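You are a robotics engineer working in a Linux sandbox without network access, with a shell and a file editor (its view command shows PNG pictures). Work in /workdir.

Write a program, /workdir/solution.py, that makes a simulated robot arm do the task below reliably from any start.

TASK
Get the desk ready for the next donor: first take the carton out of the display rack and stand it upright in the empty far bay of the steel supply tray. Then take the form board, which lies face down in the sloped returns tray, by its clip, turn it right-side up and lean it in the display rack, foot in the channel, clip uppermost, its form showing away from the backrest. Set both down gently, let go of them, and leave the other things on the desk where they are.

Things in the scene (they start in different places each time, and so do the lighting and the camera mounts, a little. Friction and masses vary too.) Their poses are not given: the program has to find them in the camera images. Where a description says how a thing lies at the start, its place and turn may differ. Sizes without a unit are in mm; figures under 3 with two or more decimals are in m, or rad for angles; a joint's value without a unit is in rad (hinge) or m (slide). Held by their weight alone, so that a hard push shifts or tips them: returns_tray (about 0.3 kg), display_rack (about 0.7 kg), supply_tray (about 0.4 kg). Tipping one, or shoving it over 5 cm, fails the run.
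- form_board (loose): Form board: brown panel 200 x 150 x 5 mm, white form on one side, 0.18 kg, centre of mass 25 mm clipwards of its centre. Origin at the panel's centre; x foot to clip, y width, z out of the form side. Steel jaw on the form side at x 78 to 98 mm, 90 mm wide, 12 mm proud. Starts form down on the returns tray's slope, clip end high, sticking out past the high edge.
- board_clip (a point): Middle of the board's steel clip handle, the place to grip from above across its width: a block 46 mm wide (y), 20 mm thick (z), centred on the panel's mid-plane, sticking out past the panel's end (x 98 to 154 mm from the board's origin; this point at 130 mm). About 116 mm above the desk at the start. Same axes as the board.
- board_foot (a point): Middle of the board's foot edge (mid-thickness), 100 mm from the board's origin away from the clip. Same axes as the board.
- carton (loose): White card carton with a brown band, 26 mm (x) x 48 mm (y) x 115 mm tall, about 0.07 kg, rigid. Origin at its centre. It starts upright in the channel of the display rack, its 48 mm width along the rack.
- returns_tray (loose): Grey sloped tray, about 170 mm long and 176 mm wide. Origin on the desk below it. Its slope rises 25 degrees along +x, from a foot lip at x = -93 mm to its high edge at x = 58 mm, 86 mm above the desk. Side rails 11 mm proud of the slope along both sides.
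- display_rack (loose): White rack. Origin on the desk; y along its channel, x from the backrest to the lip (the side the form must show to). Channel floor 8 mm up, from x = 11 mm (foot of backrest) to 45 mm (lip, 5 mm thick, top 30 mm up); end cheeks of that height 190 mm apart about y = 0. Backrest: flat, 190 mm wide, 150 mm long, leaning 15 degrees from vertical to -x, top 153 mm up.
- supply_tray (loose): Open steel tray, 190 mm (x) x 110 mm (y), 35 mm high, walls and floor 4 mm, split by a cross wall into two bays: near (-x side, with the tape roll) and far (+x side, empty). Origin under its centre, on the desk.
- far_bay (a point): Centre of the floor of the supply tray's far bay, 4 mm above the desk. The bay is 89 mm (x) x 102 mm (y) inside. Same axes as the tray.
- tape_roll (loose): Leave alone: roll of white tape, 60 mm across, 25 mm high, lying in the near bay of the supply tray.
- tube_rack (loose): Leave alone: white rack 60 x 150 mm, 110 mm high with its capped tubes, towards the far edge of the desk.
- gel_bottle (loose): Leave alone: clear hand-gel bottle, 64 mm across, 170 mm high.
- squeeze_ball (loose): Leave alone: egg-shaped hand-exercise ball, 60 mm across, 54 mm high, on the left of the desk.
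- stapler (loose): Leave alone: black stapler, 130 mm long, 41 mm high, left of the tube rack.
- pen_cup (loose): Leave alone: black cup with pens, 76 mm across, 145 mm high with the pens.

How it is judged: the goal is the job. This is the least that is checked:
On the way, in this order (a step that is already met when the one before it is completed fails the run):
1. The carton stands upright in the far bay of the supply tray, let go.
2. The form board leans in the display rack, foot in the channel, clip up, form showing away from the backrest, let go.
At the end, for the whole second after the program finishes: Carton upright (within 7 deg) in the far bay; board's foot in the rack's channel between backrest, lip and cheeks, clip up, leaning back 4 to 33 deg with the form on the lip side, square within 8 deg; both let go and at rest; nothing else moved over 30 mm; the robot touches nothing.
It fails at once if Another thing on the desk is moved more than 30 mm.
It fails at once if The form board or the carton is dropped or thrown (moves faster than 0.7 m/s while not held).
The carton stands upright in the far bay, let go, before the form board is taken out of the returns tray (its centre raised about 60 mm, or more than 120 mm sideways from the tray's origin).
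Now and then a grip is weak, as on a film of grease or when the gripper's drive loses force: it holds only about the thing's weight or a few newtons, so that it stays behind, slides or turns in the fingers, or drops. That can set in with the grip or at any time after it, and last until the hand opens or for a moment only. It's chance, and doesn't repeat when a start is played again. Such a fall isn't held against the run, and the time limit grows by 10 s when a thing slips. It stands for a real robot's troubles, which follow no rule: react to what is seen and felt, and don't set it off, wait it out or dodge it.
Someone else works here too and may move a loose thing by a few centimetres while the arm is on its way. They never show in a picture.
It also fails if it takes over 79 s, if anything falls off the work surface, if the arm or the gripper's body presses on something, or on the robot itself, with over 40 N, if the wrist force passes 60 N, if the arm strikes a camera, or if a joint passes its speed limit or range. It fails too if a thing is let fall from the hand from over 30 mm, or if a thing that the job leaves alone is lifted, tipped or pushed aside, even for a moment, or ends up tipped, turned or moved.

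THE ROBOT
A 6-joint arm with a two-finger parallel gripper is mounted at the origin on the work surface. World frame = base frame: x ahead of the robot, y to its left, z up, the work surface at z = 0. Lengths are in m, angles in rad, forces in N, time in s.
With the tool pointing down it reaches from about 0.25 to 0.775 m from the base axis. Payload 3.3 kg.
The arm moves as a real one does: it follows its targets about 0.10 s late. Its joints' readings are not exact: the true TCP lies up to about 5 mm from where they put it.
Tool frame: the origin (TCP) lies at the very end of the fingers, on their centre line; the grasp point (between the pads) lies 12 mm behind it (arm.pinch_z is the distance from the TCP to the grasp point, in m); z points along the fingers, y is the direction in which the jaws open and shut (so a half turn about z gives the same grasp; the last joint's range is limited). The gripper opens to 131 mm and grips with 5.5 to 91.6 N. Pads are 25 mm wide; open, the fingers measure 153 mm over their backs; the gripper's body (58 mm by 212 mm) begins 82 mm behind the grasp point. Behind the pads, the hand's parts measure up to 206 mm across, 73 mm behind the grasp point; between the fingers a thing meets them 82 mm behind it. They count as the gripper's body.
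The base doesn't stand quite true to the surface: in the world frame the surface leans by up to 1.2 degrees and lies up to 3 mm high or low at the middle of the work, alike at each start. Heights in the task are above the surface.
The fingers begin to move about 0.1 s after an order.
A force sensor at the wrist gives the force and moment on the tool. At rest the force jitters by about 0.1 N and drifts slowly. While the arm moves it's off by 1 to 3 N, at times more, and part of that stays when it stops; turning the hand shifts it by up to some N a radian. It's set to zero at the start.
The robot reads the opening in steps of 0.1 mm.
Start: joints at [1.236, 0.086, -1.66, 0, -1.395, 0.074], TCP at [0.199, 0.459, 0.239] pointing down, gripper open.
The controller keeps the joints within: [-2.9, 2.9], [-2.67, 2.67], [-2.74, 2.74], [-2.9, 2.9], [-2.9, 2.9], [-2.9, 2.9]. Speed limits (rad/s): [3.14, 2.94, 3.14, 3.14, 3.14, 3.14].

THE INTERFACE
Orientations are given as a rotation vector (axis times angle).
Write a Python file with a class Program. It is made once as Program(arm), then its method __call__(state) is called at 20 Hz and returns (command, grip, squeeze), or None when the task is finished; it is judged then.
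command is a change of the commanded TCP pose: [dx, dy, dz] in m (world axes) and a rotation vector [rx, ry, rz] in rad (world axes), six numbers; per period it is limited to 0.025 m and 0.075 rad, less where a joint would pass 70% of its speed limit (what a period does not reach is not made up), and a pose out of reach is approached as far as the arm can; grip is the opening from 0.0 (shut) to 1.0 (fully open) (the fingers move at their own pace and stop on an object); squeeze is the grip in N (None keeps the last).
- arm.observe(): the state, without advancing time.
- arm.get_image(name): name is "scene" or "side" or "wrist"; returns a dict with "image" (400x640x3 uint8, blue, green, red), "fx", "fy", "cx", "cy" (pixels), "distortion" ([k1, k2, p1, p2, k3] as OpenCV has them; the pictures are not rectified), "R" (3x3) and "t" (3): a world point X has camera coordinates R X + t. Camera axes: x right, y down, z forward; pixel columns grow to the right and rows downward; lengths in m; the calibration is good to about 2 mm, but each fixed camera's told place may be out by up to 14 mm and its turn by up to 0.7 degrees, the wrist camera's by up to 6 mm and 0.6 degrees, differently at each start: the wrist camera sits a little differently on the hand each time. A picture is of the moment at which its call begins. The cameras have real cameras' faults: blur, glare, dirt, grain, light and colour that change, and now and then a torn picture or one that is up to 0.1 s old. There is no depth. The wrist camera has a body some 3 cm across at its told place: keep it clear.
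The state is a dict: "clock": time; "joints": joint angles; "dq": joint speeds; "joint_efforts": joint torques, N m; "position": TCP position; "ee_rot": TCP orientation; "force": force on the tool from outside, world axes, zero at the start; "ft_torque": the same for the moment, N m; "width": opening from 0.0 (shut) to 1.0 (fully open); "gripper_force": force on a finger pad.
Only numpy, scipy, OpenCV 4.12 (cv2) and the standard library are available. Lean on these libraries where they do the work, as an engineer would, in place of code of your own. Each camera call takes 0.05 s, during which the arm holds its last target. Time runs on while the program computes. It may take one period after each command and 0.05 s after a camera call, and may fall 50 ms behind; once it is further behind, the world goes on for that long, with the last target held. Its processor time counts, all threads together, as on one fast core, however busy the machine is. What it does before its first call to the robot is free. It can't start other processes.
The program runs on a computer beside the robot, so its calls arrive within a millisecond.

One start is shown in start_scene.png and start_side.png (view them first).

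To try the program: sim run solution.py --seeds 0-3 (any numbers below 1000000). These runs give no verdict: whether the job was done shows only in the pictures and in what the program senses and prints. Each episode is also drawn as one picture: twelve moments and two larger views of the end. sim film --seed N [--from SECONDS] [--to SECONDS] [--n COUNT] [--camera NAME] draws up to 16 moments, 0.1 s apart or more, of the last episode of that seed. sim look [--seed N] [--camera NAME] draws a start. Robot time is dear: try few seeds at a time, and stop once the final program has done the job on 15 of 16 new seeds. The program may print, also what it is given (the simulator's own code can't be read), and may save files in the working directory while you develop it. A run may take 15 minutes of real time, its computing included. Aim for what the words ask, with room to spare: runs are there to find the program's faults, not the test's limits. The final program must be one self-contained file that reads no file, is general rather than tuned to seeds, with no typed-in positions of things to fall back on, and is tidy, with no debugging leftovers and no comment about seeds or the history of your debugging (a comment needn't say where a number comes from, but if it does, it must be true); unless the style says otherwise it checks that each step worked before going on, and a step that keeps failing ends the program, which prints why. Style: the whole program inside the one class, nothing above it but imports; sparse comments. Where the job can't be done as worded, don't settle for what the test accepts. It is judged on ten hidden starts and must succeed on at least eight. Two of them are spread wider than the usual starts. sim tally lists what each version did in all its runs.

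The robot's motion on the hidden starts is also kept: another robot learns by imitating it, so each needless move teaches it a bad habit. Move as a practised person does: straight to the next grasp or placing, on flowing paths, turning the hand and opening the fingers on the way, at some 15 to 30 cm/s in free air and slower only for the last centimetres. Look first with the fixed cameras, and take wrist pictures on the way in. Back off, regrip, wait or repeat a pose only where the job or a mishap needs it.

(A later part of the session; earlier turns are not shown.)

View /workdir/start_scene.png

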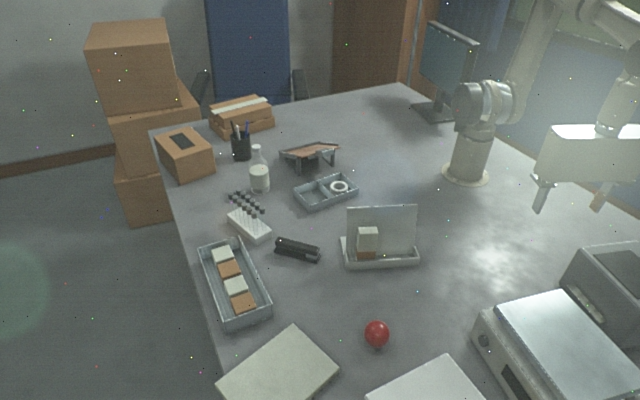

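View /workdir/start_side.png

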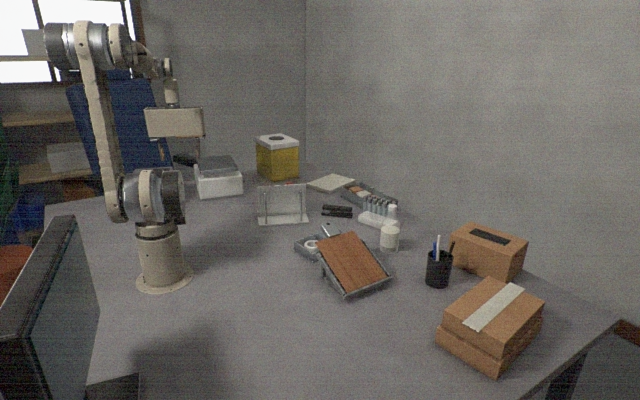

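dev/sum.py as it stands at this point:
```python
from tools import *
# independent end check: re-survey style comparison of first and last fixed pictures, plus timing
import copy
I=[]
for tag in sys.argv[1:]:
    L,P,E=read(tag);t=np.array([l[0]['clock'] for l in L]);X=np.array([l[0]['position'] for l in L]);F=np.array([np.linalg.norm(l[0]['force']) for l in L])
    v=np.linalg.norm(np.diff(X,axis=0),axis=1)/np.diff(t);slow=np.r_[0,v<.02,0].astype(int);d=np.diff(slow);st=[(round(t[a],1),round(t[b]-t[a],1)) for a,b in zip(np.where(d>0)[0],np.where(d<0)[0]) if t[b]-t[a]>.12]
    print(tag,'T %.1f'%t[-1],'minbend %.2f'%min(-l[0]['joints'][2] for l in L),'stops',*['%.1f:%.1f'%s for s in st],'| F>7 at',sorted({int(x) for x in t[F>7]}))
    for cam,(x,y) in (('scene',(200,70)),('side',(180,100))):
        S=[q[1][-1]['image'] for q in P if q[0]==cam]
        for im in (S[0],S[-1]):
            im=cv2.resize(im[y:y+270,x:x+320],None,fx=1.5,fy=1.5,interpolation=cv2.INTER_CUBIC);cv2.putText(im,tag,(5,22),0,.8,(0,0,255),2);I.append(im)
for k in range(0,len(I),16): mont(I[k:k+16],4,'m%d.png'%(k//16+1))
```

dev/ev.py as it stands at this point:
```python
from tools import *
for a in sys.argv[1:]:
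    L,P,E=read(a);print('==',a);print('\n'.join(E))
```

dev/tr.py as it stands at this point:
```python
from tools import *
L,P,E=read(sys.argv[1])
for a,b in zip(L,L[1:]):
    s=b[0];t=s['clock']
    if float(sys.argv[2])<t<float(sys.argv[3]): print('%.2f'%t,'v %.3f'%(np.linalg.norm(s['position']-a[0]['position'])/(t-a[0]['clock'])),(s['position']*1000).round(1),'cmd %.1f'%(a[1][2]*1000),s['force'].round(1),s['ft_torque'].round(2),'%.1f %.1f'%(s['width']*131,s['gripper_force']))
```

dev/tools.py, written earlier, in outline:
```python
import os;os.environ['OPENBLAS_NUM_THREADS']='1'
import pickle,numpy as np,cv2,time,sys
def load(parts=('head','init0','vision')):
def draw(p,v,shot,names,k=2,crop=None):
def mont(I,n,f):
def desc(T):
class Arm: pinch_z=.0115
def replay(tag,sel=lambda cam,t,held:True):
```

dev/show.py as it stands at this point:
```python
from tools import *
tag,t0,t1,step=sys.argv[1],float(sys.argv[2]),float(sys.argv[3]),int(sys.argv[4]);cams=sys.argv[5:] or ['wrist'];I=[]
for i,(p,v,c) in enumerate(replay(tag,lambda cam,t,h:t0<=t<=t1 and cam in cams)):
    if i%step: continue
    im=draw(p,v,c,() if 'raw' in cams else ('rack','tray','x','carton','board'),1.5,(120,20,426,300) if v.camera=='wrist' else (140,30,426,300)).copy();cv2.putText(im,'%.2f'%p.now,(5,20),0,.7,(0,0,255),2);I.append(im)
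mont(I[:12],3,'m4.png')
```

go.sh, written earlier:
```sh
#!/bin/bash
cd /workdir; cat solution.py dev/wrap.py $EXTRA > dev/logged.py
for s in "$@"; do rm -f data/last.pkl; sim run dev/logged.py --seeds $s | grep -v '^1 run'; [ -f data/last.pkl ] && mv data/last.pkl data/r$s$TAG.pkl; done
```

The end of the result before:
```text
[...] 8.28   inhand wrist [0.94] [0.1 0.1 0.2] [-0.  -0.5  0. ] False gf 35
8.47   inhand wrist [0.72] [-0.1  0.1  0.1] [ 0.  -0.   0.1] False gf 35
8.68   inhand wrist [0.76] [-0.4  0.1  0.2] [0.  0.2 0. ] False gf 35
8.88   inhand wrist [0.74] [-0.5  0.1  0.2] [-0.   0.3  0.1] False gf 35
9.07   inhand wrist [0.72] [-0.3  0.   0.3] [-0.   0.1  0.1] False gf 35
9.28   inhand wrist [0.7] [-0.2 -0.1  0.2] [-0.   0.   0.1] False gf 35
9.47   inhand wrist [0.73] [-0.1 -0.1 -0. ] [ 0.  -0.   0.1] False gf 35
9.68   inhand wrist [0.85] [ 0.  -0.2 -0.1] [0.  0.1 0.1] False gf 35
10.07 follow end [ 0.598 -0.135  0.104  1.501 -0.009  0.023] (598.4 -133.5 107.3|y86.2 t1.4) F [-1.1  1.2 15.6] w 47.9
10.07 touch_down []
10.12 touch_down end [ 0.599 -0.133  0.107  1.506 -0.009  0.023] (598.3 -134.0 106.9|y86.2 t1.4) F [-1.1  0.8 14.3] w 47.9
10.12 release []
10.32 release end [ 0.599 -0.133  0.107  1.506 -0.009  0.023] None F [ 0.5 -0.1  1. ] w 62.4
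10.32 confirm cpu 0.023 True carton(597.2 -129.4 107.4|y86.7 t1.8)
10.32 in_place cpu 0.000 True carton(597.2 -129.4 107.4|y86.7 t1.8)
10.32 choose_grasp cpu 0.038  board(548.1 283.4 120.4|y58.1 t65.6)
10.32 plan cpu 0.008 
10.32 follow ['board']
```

```bash
cd /workdir; cat > dev/moved.py <<'E'
_call = Program.__call__
def call(s, st):
    if 'tray' in s.poses:
        done = s.__dict__.setdefault('done', []); k = len(done)
        plan = [(None, ('rack', 'carton'), .2), ('carton', ('tray', 'tape'), .15), (None, ('board', 'returns'), .14), ('board', ('rack',), .25)]
        if k < 4:
            held, names, d = plan[k]
            if s.held == held and np.hypot(*(s.tool - s.poses[names[0]])[:2, 3]) < d:
                a = np.random.default_rng(int(s.now * 100)).uniform(0, 6.28); T = s.poses[names[0]]
                M = s.nudged(T, (.035 * np.cos(a), .035 * np.sin(a), 0), (0, 0, .1 * (-1) ** k)) @ np.linalg.inv(T)
                for n in names: s.poses[n] = M @ s.poses[n]
                done.append(1); s.ev('MOVED', names, desc(T))
    return _call(s, st)
Program.__call__ = call
E
EXTRA=dev/moved.py TAG=m dev/go.sh 15 3; python3 dev/sum.py 15m 3m 13b; for t in 15m 3m; do python3 dev/ev.py $t | grep -v inhand | grep -A5 MOVED; done; sim tally | tail -4
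```

View /workdir/m1.png

```text
seed 15: ran (21.94 s, 0.94 s of it while the program computed)
  peaks (forces smoothed over 0.04 s; joint_speed as a share of its limit): {'wrist_N': 15.1, 'joint_speed': 0.37}
  printed:
    4.8 s: the carton is slipping in the fingers.
    5.9 s: put the carton back for a new grip.
    11.6 s: the cameras cannot make out the board.
    Done: the carton stands in the far bay and the board leans in the rack.
seed 15 drawn, picture: /workdir/pics/film_73_15.png
seed 3: ran (21.57 s, 0.68 s of it while the program computed)
  peaks (forces smoothed over 0.04 s; joint_speed as a share of its limit): {'wrist_N': 11.55, 'joint_speed': 0.34}
  printed:
    Done: the carton stands in the far bay and the board leans in the rack.
seed 3 drawn, picture: /workdir/pics/film_74_3.png
15m T 20.4 minbend 1.31 stops 0.0:1.2 3.9:0.7 4.9:0.3 5.6:0.6 6.5:0.5 9.9:2.0 12.6:0.5 14.7:0.7 18.7:0.9 | F>7 at [10]
3m T 20.1 minbend 0.67 stops 0.0:1.1 5.7:0.8 9.7:1.1 13.7:0.8 18.7:0.5 19.9:0.1 | F>7 at [10]
13b T 19.6 minbend 0.69 stops 0.0:1.2 4.9:0.8 5.9:0.4 6.7:0.7 7.5:0.5 10.1:0.5 13.3:0.7 17.8:0.4 18.3:0.4 | F>7 at [10, 18]
2.09 MOVED ('rack', 'carton') (484.4 190.6 2.8|y67.0 t0.9)
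2.24   track rack wrist -
2.29   track carton wrist -
2.49   track rack wrist (491.3 188.9 3.3|y67.6 t0.9)
2.54   track carton wrist (552.8 192.9 110.8|y66.6 t0.5)
2.74   track rack wrist (490.5 188.6 4.9|y66.7 t0.9)
--
8.09 MOVED ('tray', 'tape') (465.2 -21.7 6.2|y-7.4 t1.0)
8.24   track tray wrist -
8.44   track tray wrist -
8.64   track tray wrist (454.8 -25.8 5.5|y-3.1 t1.0)
8.84   track tray wrist (455.1 -25.1 4.8|y-2.9 t1.3)
9.04   track tray wrist (455.3 -24.3 4.7|y-2.7 t1.5)
--
10.19 MOVED ('board', 'returns') (464.8 -71.8 120.6|y87.9 t65.1)
10.39 release end [ 0.505 -0.027  0.106  1.52  -0.012  0.024] None F [-0.1  0.5  1.2] w 62.3
10.39 confirm cpu 0.016 True carton(503.1 -24.9 108.4|y87.5 t1.3)
10.39 in_place cpu 0.000 True carton(503.1 -24.9 108.4|y87.5 t1.3)
10.39 choose_grasp cpu 0.032  board(472.0 -37.6 120.6|y93.6 t65.1)
10.39 plan cpu 0.008 
--
16.24 MOVED ('rack',) (492.5 189.0 4.2|y66.8 t0.9)
16.39   track rack scene (492.2 189.0 3.6|y67.3 t0.9)
16.79   track rack scene (492.2 189.1 3.5|y67.4 t1.0)
17.19   track rack scene (492.1 189.1 3.6|y67.4 t1.0)
17.59   track rack scene (492.1 189.2 3.6|y67.4 t1.0)
17.99   track rack scene (492.3 189.7 3.6|y67.3 t1.0)
3.77 MOVED ('rack', 'carton') (542.5 -371.6 2.7|y63.8 t0.9)
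3.92   track rack wrist -
3.98   track carton wrist -
4.17   track rack wrist -
4.22   track carton wrist -
4.42   track rack wrist (534.8 -382.0 4.5|y63.1 t0.8)
--
8.03 MOVED ('tray', 'tape') (598.3 92.5 2.9|y-6.9 t0.9)
8.22   track tray wrist -
8.43   track tray wrist (598.2 90.7 4.0|y-7.5 t0.8)
8.62   track tray wrist (598.0 90.8 4.2|y-7.5 t0.8)
8.82   track tray wrist (597.3 90.5 3.9|y-7.4 t1.0)
9.03   track tray wrist (597.3 91.0 3.8|y-7.3 t0.9)
--
12.43 MOVED ('board', 'returns') (366.7 424.5 121.3|y94.5 t65.8)
12.62   track board wrist (367.1 421.6 120.1|y94.6 t65.5)
12.82   track board wrist (367.6 421.3 120.5|y94.1 t65.4)
13.03   track board wrist (367.6 420.8 120.5|y94.1 t65.4)
13.22   track board wrist -
13.78 follow end [0.368 0.421 0.12  1.65  0.542 0.016] None F [-0.4 -0.4 -0.1] w 92.0
--
17.07 MOVED ('rack',) (535.6 -379.5 4.9|y63.2 t0.7)
17.43   track rack scene (536.7 -377.7 3.6|y63.2 t0.6)
17.82   track rack scene (536.5 -377.8 3.7|y63.4 t0.6)
18.23   track rack scene (536.4 -378.1 4.3|y63.5 t0.7)
18.68 follow end [ 0.518 -0.42   0.233  1.101 -0.916  0.017] (519.1 -419.2 234.8|y63.6 t18.5) F [-0.3  0.3 -2.4] w 45.7
18.68 touch_down []
version 17, dev/logged.py: 1 runs, on seeds 11; peak wrist force 12 N, highest fall 0 mm, largest shift of a thing to be left alone 1 mm
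version 18, dev/logged.py: 1 runs, on seeds 13; peak wrist force 13 N, highest fall 0 mm, largest shift of a thing to be left alone 0 mm
version 19, dev/logged.py: 2 runs, on seeds 3,15; peak wrist force 15 N, highest fall 1 mm, largest shift of a thing to be left alone 18 mm
The program as it stands hasn't run.
```

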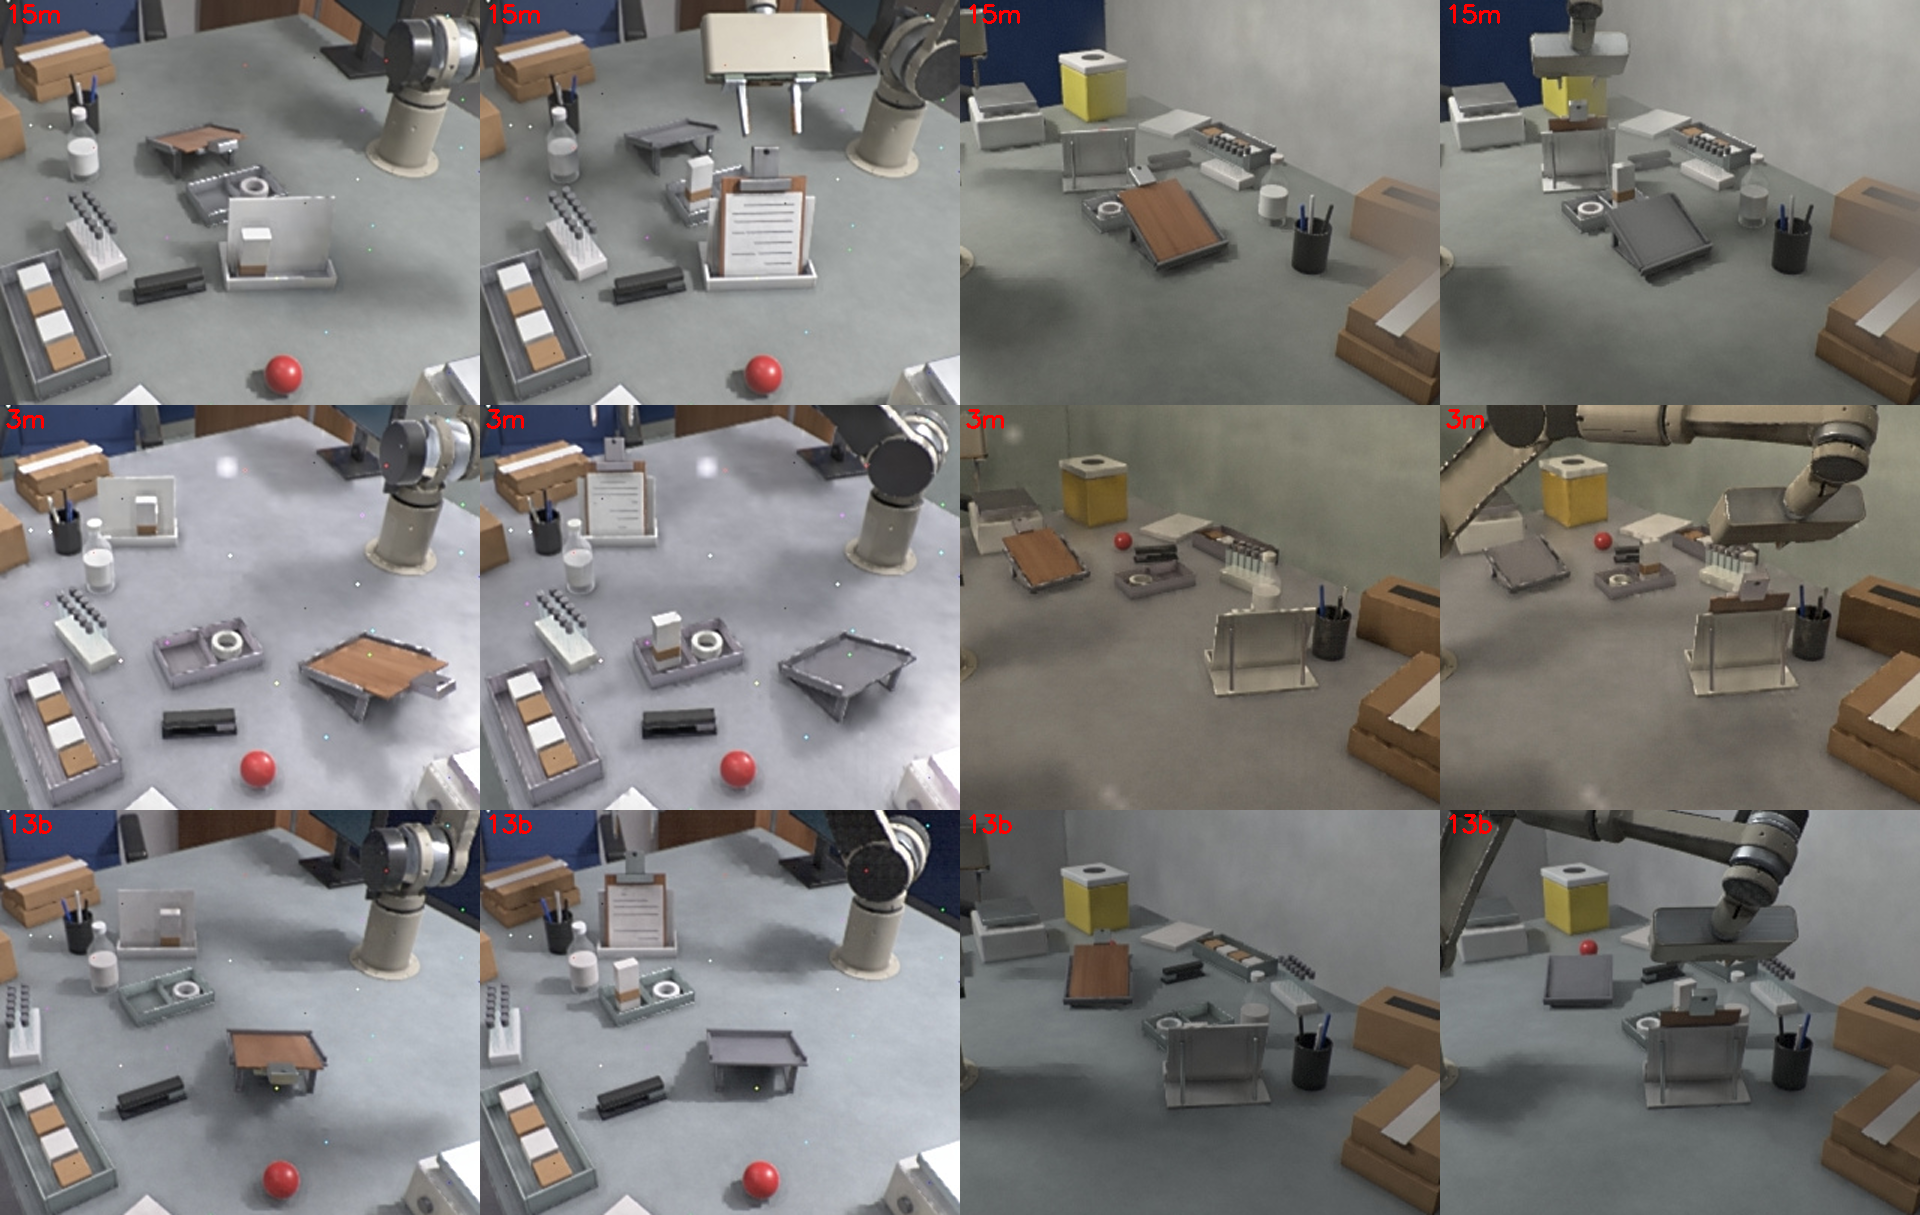

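```bash
cd /workdir; python3 dev/ev.py 15m | awk '($1>4.2 && $1<5.3)||($1>9.4 && $1<16)' ; python3 dev/tr.py 15m 9.4 16 | awk 'NR%2'; sim film --seed 15 --from 9.3 --to 16 --n 16 --camera side
```

```text
4.39 grip end [ 5.530e-01  1.930e-01  1.110e-01  1.155e+00 -1.000e-03  6.000e-03] (553.5 193.6 110.5|y66.1 t0.3) F [-0.3  0.2 -0.1] w 47.7
4.39 plan cpu 0.032 
4.39 follow ['tray']
4.49   inhand wrist [0.79] [ 0.  -0.   0.4] [-0. -0.  0.] False gf 26
4.59   track tray wrist -
4.69   inhand wrist [0.79] [-0.1 -0.1  0.6] [-0.  -0.6  0. ] True gf 11
4.79   track tray wrist -
4.79 measure_in_hand ['carton']
5.04 measure_in_hand end [ 5.530e-01  1.930e-01  1.370e-01  1.155e+00 -1.000e-03  6.000e-03] (553.6 193.8 136.7|y66.2 t0.8) F [ 0.3  0.2 -0.6] w 47.8
5.04 put_back ['carton']
5.04 follow []
9.44   track tray wrist (455.4 -24.4 4.3|y-2.8 t1.5)
9.54   inhand wrist [0.9] [ 0.2 -0.5 -0.6] [ 0.1 -0.7 -0.1] False gf 35
9.84 follow end [ 0.505 -0.027  0.109  1.52  -0.01   0.024] (504.7 -25.8 112.4|y87.2 t1.5) F [-0.3  0.4 -0.3] w 47.9
9.84 touch_down []
10.19 touch_down end [ 0.505 -0.027  0.106  1.52  -0.012  0.024] (504.9 -26.5 107.5|y87.2 t1.5) F [-2.9  1.2 15.7] w 47.9
10.19 release []
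10.19 MOVED ('board', 'returns') (464.8 -71.8 120.6|y87.9 t65.1)
10.39 release end [ 0.505 -0.027  0.106  1.52  -0.012  0.024] None F [-0.1  0.5  1.2] w 62.3
10.39 confirm cpu 0.016 True carton(503.1 -24.9 108.4|y87.5 t1.3)
10.39 in_place cpu 0.000 True carton(503.1 -24.9 108.4|y87.5 t1.3)
10.39 choose_grasp cpu 0.032  board(472.0 -37.6 120.6|y93.6 t65.1)
10.39 plan cpu 0.008 
10.39 follow ['board']
10.64   track board wrist -
10.84   track board wrist -
11.04   track board wrist -
11.24   track board wrist -
11.44   track board wrist -
11.64   track board wrist -
11.64 recover ['board']
11.69 release []
11.74 release end [ 0.505 -0.026  0.109  1.521 -0.013  0.024] None F [-0.5 -0.2  0.3] w 92.0
11.79 follow []
12.79 follow end [ 0.505 -0.026  0.174  1.521 -0.013  0.024] None F [-0.   0.3 -0.1] w 76.0
12.84   track tray scene (455.3 -24.2 4.3|y-2.8 t1.5)
12.84   track rack scene (492.2 189.2 4.4|y66.7 t0.8)
12.89 relocate cpu 0.109 True board(456.7 -90.7 120.4|y89.7 t65.3)
12.89 recover end [ 0.505 -0.026  0.174  1.521 -0.013  0.024] None F [-0.   0.3 -0.1] w 76.0
12.89 in_place cpu 0.000 False board(456.7 -90.7 120.4|y89.7 t65.3)
12.89 choose_grasp cpu 0.036  board(456.7 -90.7 120.4|y89.7 t65.3)
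12.89 plan cpu 0.008 
12.89 follow ['board']
13.24   track board wrist -
13.44   track board wrist -
13.64   track board wrist -
13.84   track board wrist (460.3 -94.9 119.5|y89.4 t65.1)
14.04   track board wrist (460.4 -94.4 119.9|y89.1 t65.3)
14.24   track board wrist (460.4 -94.6 119.9|y89.0 t65.2)
14.74 follow end [ 0.46  -0.095  0.12   1.559  0.638  0.01 ] None F [-0.4 -0.5 -0.2] w 92.0
14.74 grip ['board']
14.89 align_cameras cpu 0.063 
15.19 grip end [ 0.46  -0.095  0.12   1.559  0.638  0.01 ] (460.6 -94.0 120.3|y89.0 t65.2) F [-0.3  0.3  0.6] w 45.5
15.19 plan cpu 0.096 
15.19 follow []
15.29   inhand wrist [0.72] [ 0.1  0.  -0.2] [ 0.  -0.4 -0.1] False gf 80
15.49   inhand scene [0.95] [ 0.2 -0.  -0.3] [ 0.1 -0.3 -0.1] False gf 80
15.69   inhand wrist [0.85] [ 0.   0.1 -0.4] [ 0.  -0.2 -0.1] False gf 80
15.89   inhand side [0.97] [ 0.2  0.  -0.8] [ 0.1 -0.1 -0.1] False gf 80
15.99   track rack scene (492.5 189.0 4.2|y66.8 t0.9)
9.44 v 0.136 [504.1 -27.3 121.2] cmd 124.7 [-0.5  0.3 -2.4] [-0.02 -0.01  0.01] 47.7 35.0
9.54 v 0.084 [503.9 -27.  112.2] cmd 117.0 [-0.3  0.4 -0.4] [-0.04 -0.04  0.  ] 47.7 35.0
9.69 v 0.037 [504.2 -26.3 104. ] cmd 112.2 [-0.8  0.2 -0.7] [-0.03 -0.03  0.01] 47.9 7.0
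9.79 v 0.030 [504.9 -26.  100.9] cmd 109.8 [-0.1 -0.4 -0.2] [-0.02 -0.07  0.01] 47.9 7.0
9.89 v 0.022 [504.9 -26.1  98.6] cmd 107.9 [-0.1  0.  -0.2] [-0.03 -0.04  0.01] 47.9 7.0
9.99 v 0.017 [504.9 -26.4  96.8] cmd 106.3 [0.1 0.3 0.2] [-0.02 -0.03  0.01] 47.9 7.0
10.09 v 0.016 [505.  -26.6  95.2] cmd 104.7 [-0.4  0.4  0.7] [-0.02 -0.04  0.01] 47.9 7.0
10.19 v 0.002 [505.  -26.7  94.7] cmd 106.3 [-2.9  1.2 15.7] [0.26 0.68 0.  ] 47.9 7.0
10.29 v 0.000 [505.  -26.7  94.7] cmd 106.3 [-3.1  1.5 15.5] [0.27 0.72 0.01] 47.9 7.0
10.39 v 0.001 [505.  -26.7  94.6] cmd 106.3 [-0.1  0.5  1.2] [-0.03 -0.08  0.  ] 62.3 0.0
10.54 v 0.000 [505.  -26.7  94.6] cmd 108.6 [-0.4  0.3  0.4] [-0.03 -0.04 -0.  ] 77.3 0.0
10.69 v 0.012 [504.  -26.7  94.6] cmd 108.9 [-0.2  0.1  0.2] [-0.02 -0.03 -0.  ] 90.8 0.0
10.84 v 0.005 [503.5 -26.7  95.1] cmd 108.9 [-0.3  0.3  0.5] [-0.02 -0.03  0.01] 92.0 0.0
10.94 v 0.014 [504.2 -26.7  96.3] cmd 108.9 [-0.5  0.1  0.3] [-0.02 -0.06  0.01] 92.0 0.0
11.09 v 0.006 [504.9 -26.6  97.4] cmd 108.9 [-0.8  0.1  0.2] [-0.03 -0.05  0.01] 92.0 0.0
11.24 v 0.002 [505.  -26.4  97.6] cmd 108.9 [-0.5 -0.   0.4] [-0.02 -0.05  0.02] 92.0 0.0
11.34 v 0.001 [505.  -26.4  97.7] cmd 108.9 [-0.4 -0.2  0.3] [-0.01 -0.04  0.01] 92.0 0.0
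11.49 v 0.001 [505.1 -26.3  97.8] cmd 108.9 [-0.4 -0.3  0.2] [-0.02 -0.04  0.02] 92.0 0.0
11.64 v 0.000 [505.1 -26.3  97.8] cmd 108.9 [-0.6 -0.2  0.4] [-0.02 -0.04  0.02] 92.0 0.0
11.74 v 0.003 [505.1 -26.2  98. ] cmd 109.3 [-0.5 -0.2  0.3] [-0.02 -0.04  0.01] 92.0 0.0
11.84 v 0.004 [505.2 -26.   98.3] cmd 110.7 [-0.3 -0.   0.2] [-0.02 -0.05  0.01] 87.0 0.0
11.94 v 0.025 [504.8 -26.   99.9] cmd 117.2 [-0.6 -0.3 -0.9] [-0.02 -0.05  0.02] 77.4 0.0
12.04 v 0.088 [504.2 -25.9 106.9] cmd 131.2 [-1.1  0.2 -0.8] [-0.04 -0.04  0.  ] 76.2 0.0
12.14 v 0.160 [504.5 -25.9 121.3] cmd 146.1 [-0.6 -0.7 -0.6] [-0.02 -0.04  0.01] 76.0 0.0
12.24 v 0.149 [505.9 -25.8 137.1] cmd 156.4 [ 0.6 -0.3  1.7] [-0.02 -0.05  0.01] 76.0 0.0
12.34 v 0.090 [506.2 -25.8 147.6] cmd 163.4 [-0.9  0.1  1.3] [-0.02 -0.04  0.01] 76.0 0.0
12.44 v 0.052 [505.6 -25.7 153.5] cmd 168.1 [-0.3  0.5  0.7] [-0.03 -0.03 -0.  ] 76.0 0.0
12.54 v 0.036 [505.2 -25.7 157.3] cmd 171.4 [-0.3 -0.4  0.5] [-0.03 -0.04  0.01] 76.0 0.0
12.64 v 0.026 [505.1 -25.7 160.2] cmd 173.0 [-0.4 -0.   0.4] [-0.02 -0.04  0.01] 76.0 0.0
12.74 v 0.014 [505.1 -25.7 161.8] cmd 174.2 [0.2 0.1 0.3] [-0.02 -0.05 -0.  ] 76.0 0.0
13.09 v 0.002 [505.1 -25.7 163.1] cmd 174.5 [-0.3 -0.2  0.2] [-0.01 -0.04  0.01] 76.0 0.0
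13.24 v 0.040 [505.9 -28.8 166.1] cmd 177.2 [ 0.7 -1.   0.7] [-0.05 -0.1   0.01] 88.0 0.0
13.34 v 0.073 [502.4 -32.7 168.5] cmd 182.0 [ 0.7 -1.7 -0. ] [ 0.03 -0.11  0.02] 91.5 0.0
13.49 v 0.098 [491.6 -41.8 174.4] cmd 188.8 [ 0.3  0.7 -1.7] [ 0.2  -0.11 -0.  ] 92.0 0.0
13.64 v 0.153 [476.7 -56.5 182.8] cmd 191.4 [-0.3 -0.5  0.6] [ 0.27  0.04 -0.  ] 92.0 0.0
13.74 v 0.122 [469.5 -64.5 183.6] cmd 185.0 [-0.1  0.5  0. ] [ 0.44 -0.   -0.01] 92.0 0.0
13.89 v 0.061 [460.2 -73.9 177.7] cmd 178.3 [-1.   0.3 -0.3] [ 0.61  0.02 -0.03] 92.0 0.0
14.04 v 0.109 [460.6 -83.3 167.7] cmd 156.2 [-1.   0.9  0.6] [ 0.56  0.01 -0.  ] 92.0 0.0
14.14 v 0.173 [461.3 -89.4 153.3] cmd 140.9 [ 1.1  0.5 -1.4] [ 0.66 -0.03  0.02] 92.0 0.0
14.29 v 0.104 [460.1 -95.6 133. ] cmd 131.4 [ 0.1  0.1 -0.6] [ 0.75  0.01 -0.04] 92.0 0.0
14.44 v 0.074 [461.  -98.8 121.7] cmd 124.7 [-0.1  0.9 -0.1] [ 0.76 -0.03 -0.  ] 92.0 0.0
14.54 v 0.042 [460.7 -99.8 117.1] cmd 121.9 [-0.8 -0.3  0.5] [ 0.77 -0.03 -0.  ] 92.0 0.0
14.64 v 0.029 [ 460.6 -100.7  114. ] cmd 120.6 [-0.2 -0.2 -0.7] [ 0.77 -0.03  0.01] 92.0 0.0
14.74 v 0.014 [ 460.4 -101.1  112.3] cmd 119.9 [-0.4 -0.5 -0.2] [ 0.77 -0.03 -0.01] 92.0 0.0
14.84 v 0.005 [ 460.4 -101.3  111.6] cmd 119.9 [-0.2 -0.   0.1] [ 0.77 -0.03  0.01] 92.0 0.0
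15.04 v 0.000 [ 460.4 -101.2  111.4] cmd 119.9 [-0.2 -0.2  0. ] [ 0.76 -0.03 -0.  ] 56.5 0.0
15.14 v 0.000 [ 460.4 -101.3  111.4] cmd 119.9 [-0.5  0.3  0.5] [ 0.78 -0.   -0.02] 45.5 80.0
15.24 v 0.000 [ 460.4 -101.3  111.4] cmd 122.4 [-0.4  0.5  0.8] [ 0.77 -0.01 -0.02] 45.5 80.0
15.39 v 0.018 [ 459.6 -101.8  113. ] cmd 134.0 [ 0.8  0.1 -1.8] [ 1.19 -0.1   0.05] 45.5 80.0
15.49 v 0.127 [ 457.1 -102.5  122.3] cmd 156.9 [-1.1 -0.5 -4.4] [ 1.33 -0.01 -0.05] 45.5 80.0
15.64 v 0.216 [ 459.5 -101.8  153.2] cmd 189.8 [-1.   1.5 -4.2] [ 1.3  -0.11  0.04] 45.5 80.0
15.79 v 0.303 [ 460.3 -101.6  197. ] cmd 231.8 [-0.   1.2 -0.2] [ 1.05 -0.1   0.04] 45.5 80.0
15.89 v 0.277 [459.8 -99.7 223.1] cmd 266.0 [-0.1  0.9 -3.1] [ 1.14 -0.02 -0.03] 45.5 80.0
picture: /workdir/pics/part_1_15.png
```

View /workdir/pics/part_1_15.png

```bash
cd /workdir; cat > dev/t13.py <<'E'
from tools import *
L,P,E=read('15m')
last=None
for q in P:
    if 'board' in q[3]:
        d=desc(q[3]['board'])+desc(q[3]['tray'])
        print('%.1f'%q[2]['clock'],q[0],d) if q[0]!='wrist' and q[2]['clock']<15 else 0
E
python3 dev/t13.py; python3 dev/show.py 15m 9.1 11.3 1; python3 dev/tr.py 15m 8.6 10.8
```

View /workdir/m4.png

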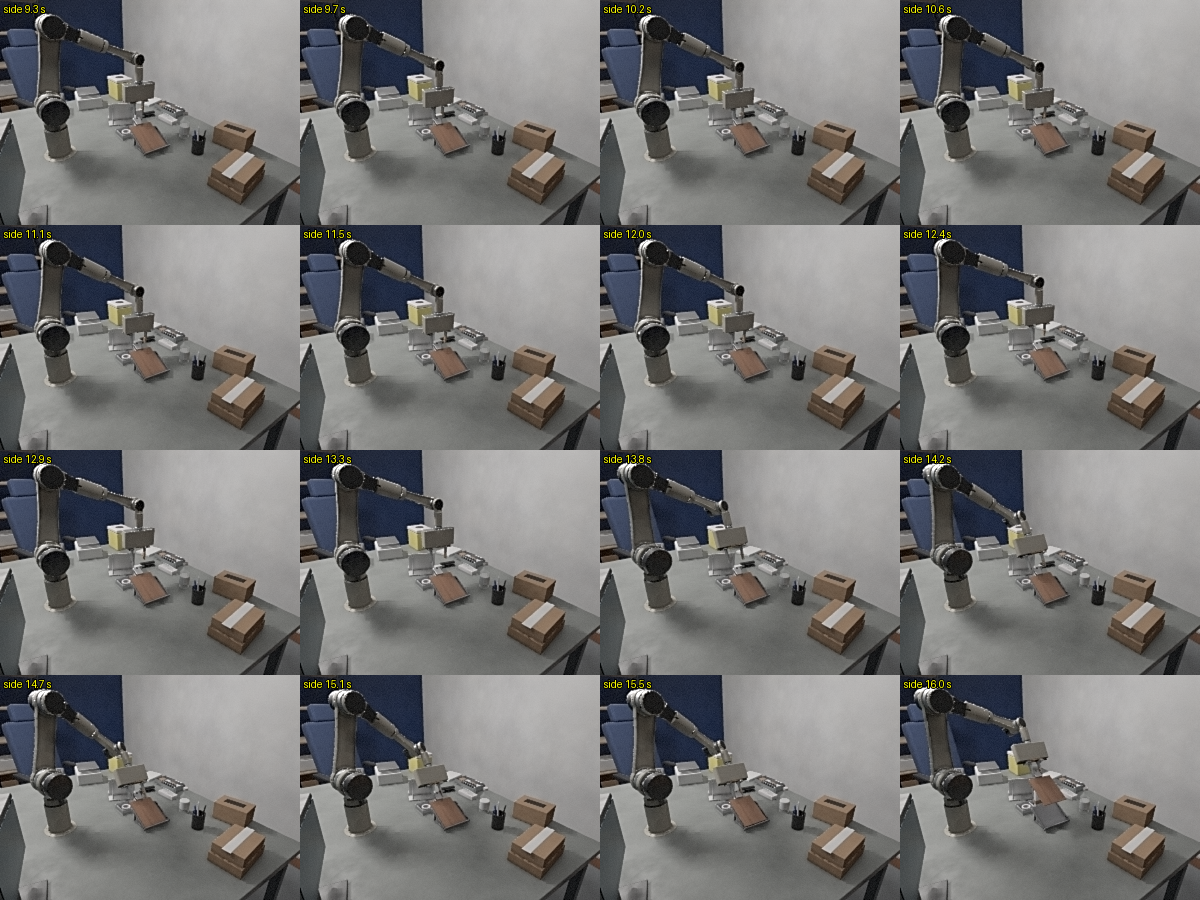

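```text
4.0 scene (460.7 -65.7 119.7|87.9)(461.2 -16.1 4.9|-6.6)
4.1 side (460.7 -65.7 119.7|87.9)(461.2 -16.1 4.9|-6.6)
4.9 scene (464.1 -72.0 120.5|87.9)(464.8 -22.2 5.9|-7.1)
5.0 side (464.1 -72.0 120.5|87.9)(464.8 -22.2 5.9|-7.1)
6.0 scene (464.4 -71.6 120.4|87.9)(465.2 -21.8 5.8|-7.1)
6.1 side (464.4 -71.6 120.4|87.9)(465.2 -21.8 5.8|-7.1)
6.5 scene (464.6 -71.5 120.4|87.9)(465.3 -21.6 5.8|-7.1)
6.5 side (464.6 -71.5 120.4|87.9)(465.3 -21.6 5.8|-7.1)
12.8 scene (472.0 -37.6 120.6|93.6)(455.5 -24.4 4.2|-2.8)
12.8 side (472.0 -37.6 120.6|93.6)(455.5 -24.4 4.2|-2.8)
14.8 scene (460.4 -94.6 119.9|89.0)(455.3 -24.2 4.4|-2.8)
14.9 side (460.4 -94.6 119.9|89.0)(455.3 -24.2 4.4|-2.8)
8.64 v 0.348 [506.1 -49.  195.5] cmd 179.7 [-1.4 -1.7  0.1] [-0.3   0.07  0.01] 47.7 35.0
8.69 v 0.232 [504.8 -55.4 185.9] cmd 171.5 [-1.1 -1.9  0.3] [-0.2   0.06  0.01] 47.7 35.0
8.74 v 0.216 [504.9 -58.8 175.7] cmd 164.6 [ 0.4 -3.  -0.2] [-0.28 -0.03  0.01] 47.7 35.0
8.84 v 0.157 [503.4 -57.7 160.1] cmd 162.7 [-0.9 -1.  -2.2] [-0.13  0.01  0.  ] 47.7 35.0
8.89 v 0.088 [503.1 -54.8 156.8] cmd 162.3 [-1.5 -2.1 -0.5] [-0.15  0.02  0.  ] 47.7 35.0
8.94 v 0.106 [503.7 -49.7 155.3] cmd 162.0 [-1.  -0.6 -0.9] [-0.08 -0.02 -0.  ] 47.7 35.0
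9.04 v 0.108 [504.8 -39.  154.1] cmd 161.7 [-0.1  0.6 -0.4] [ 0.07 -0.05  0.01] 47.7 35.0
9.09 v 0.062 [504.9 -36.  153.6] cmd 159.4 [0.7 0.9 0. ] [ 0.   -0.02  0.  ] 47.7 35.0
9.14 v 0.061 [505.3 -33.2 152.4] cmd 153.4 [-0.1  0.5  0.9] [ 0.   -0.02  0.01] 47.7 35.0
9.24 v 0.080 [505.5 -29.3 145.4] cmd 145.8 [-0.4  0.   0.5] [ 0.03 -0.02  0.01] 47.7 35.0
9.29 v 0.095 [505.2 -28.6 140.7] cmd 139.9 [-0.3  0.2  1.4] [-0.02 -0.01  0.02] 47.7 35.0
9.34 v 0.121 [505.3 -28.1 134.7] cmd 131.2 [ 0.5  0.6 -0.4] [-0.02 -0.04  0.02] 47.7 35.0
9.44 v 0.136 [504.1 -27.3 121.2] cmd 124.7 [-0.5  0.3 -2.4] [-0.02 -0.01  0.01] 47.7 35.0
9.49 v 0.097 [503.5 -27.2 116.4] cmd 121.1 [-1.1  0.3 -0.7] [-0.04  0.    0.02] 47.7 35.0
9.54 v 0.084 [503.9 -27.  112.2] cmd 117.0 [-0.3  0.4 -0.4] [-0.04 -0.04  0.  ] 47.7 35.0
9.64 v 0.065 [504.1 -26.5 105.8] cmd 113.8 [-1.2  0.  -0.6] [-0.04 -0.04  0.01] 47.9 7.0
9.69 v 0.037 [504.2 -26.3 104. ] cmd 112.2 [-0.8  0.2 -0.7] [-0.03 -0.03  0.01] 47.9 7.0
9.74 v 0.034 [504.7 -26.1 102.3] cmd 110.8 [-0.5 -0.2 -0.4] [-0.03 -0.06  0.01] 47.9 7.0
9.79 v 0.030 [504.9 -26.  100.9] cmd 109.8 [-0.1 -0.4 -0.2] [-0.02 -0.07  0.01] 47.9 7.0
9.84 v 0.025 [504.9 -26.   99.6] cmd 108.7 [-0.3  0.4 -0.3] [-0.03 -0.04  0.01] 47.9 7.0
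9.89 v 0.022 [504.9 -26.1  98.6] cmd 107.9 [-0.1  0.  -0.2] [-0.03 -0.04  0.01] 47.9 7.0
9.94 v 0.019 [504.9 -26.3  97.6] cmd 107.1 [-0.1  0.3 -0.1] [-0.04 -0.04  0.  ] 47.9 7.0
9.99 v 0.017 [504.9 -26.4  96.8] cmd 106.3 [0.1 0.3 0.2] [-0.02 -0.03  0.01] 47.9 7.0
10.04 v 0.016 [505.  -26.5  96. ] cmd 105.5 [0.1 0.3 0.1] [-0.01 -0.04  0.01] 47.9 7.0
10.09 v 0.016 [505.  -26.6  95.2] cmd 104.7 [-0.4  0.4  0.7] [-0.02 -0.04  0.01] 47.9 7.0
10.14 v 0.009 [505.  -26.6  94.8] cmd 103.9 [-3.3  1.  15.4] [0.25 0.62 0.  ] 47.9 7.0
10.19 v 0.002 [505.  -26.7  94.7] cmd 106.3 [-2.9  1.2 15.7] [0.26 0.68 0.  ] 47.9 7.0
10.24 v 0.000 [505.  -26.7  94.7] cmd 106.3 [-3.2  1.6 15.5] [0.26 0.71 0.01] 47.9 7.0
10.29 v 0.000 [505.  -26.7  94.7] cmd 106.3 [-3.1  1.5 15.5] [0.27 0.72 0.01] 47.9 7.0
10.34 v 0.002 [505.  -26.7  94.7] cmd 106.3 [0.9 0.5 1.8] [-0.01 -0.14  0.  ] 52.9 0.0
10.39 v 0.001 [505.  -26.7  94.6] cmd 106.3 [-0.1  0.5  1.2] [-0.03 -0.08  0.  ] 62.3 0.0
10.49 v 0.000 [505.  -26.7  94.6] cmd 107.6 [-0.3  0.6  0.5] [-0.03 -0.04  0.01] 75.8 0.0
10.54 v 0.000 [505.  -26.7  94.6] cmd 108.6 [-0.4  0.3  0.4] [-0.03 -0.04 -0.  ] 77.3 0.0
10.64 v 0.003 [504.7 -26.7  94.6] cmd 108.9 [-0.1  0.5  0.1] [-0.02 -0.04  0.  ] 88.8 0.0
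10.69 v 0.012 [504.  -26.7  94.6] cmd 108.9 [-0.2  0.1  0.2] [-0.02 -0.03 -0.  ] 90.8 0.0
10.74 v 0.009 [503.6 -26.7  94.6] cmd 108.9 [-0.3  0.   0.2] [-0.03 -0.03  0.01] 91.6 0.0
```

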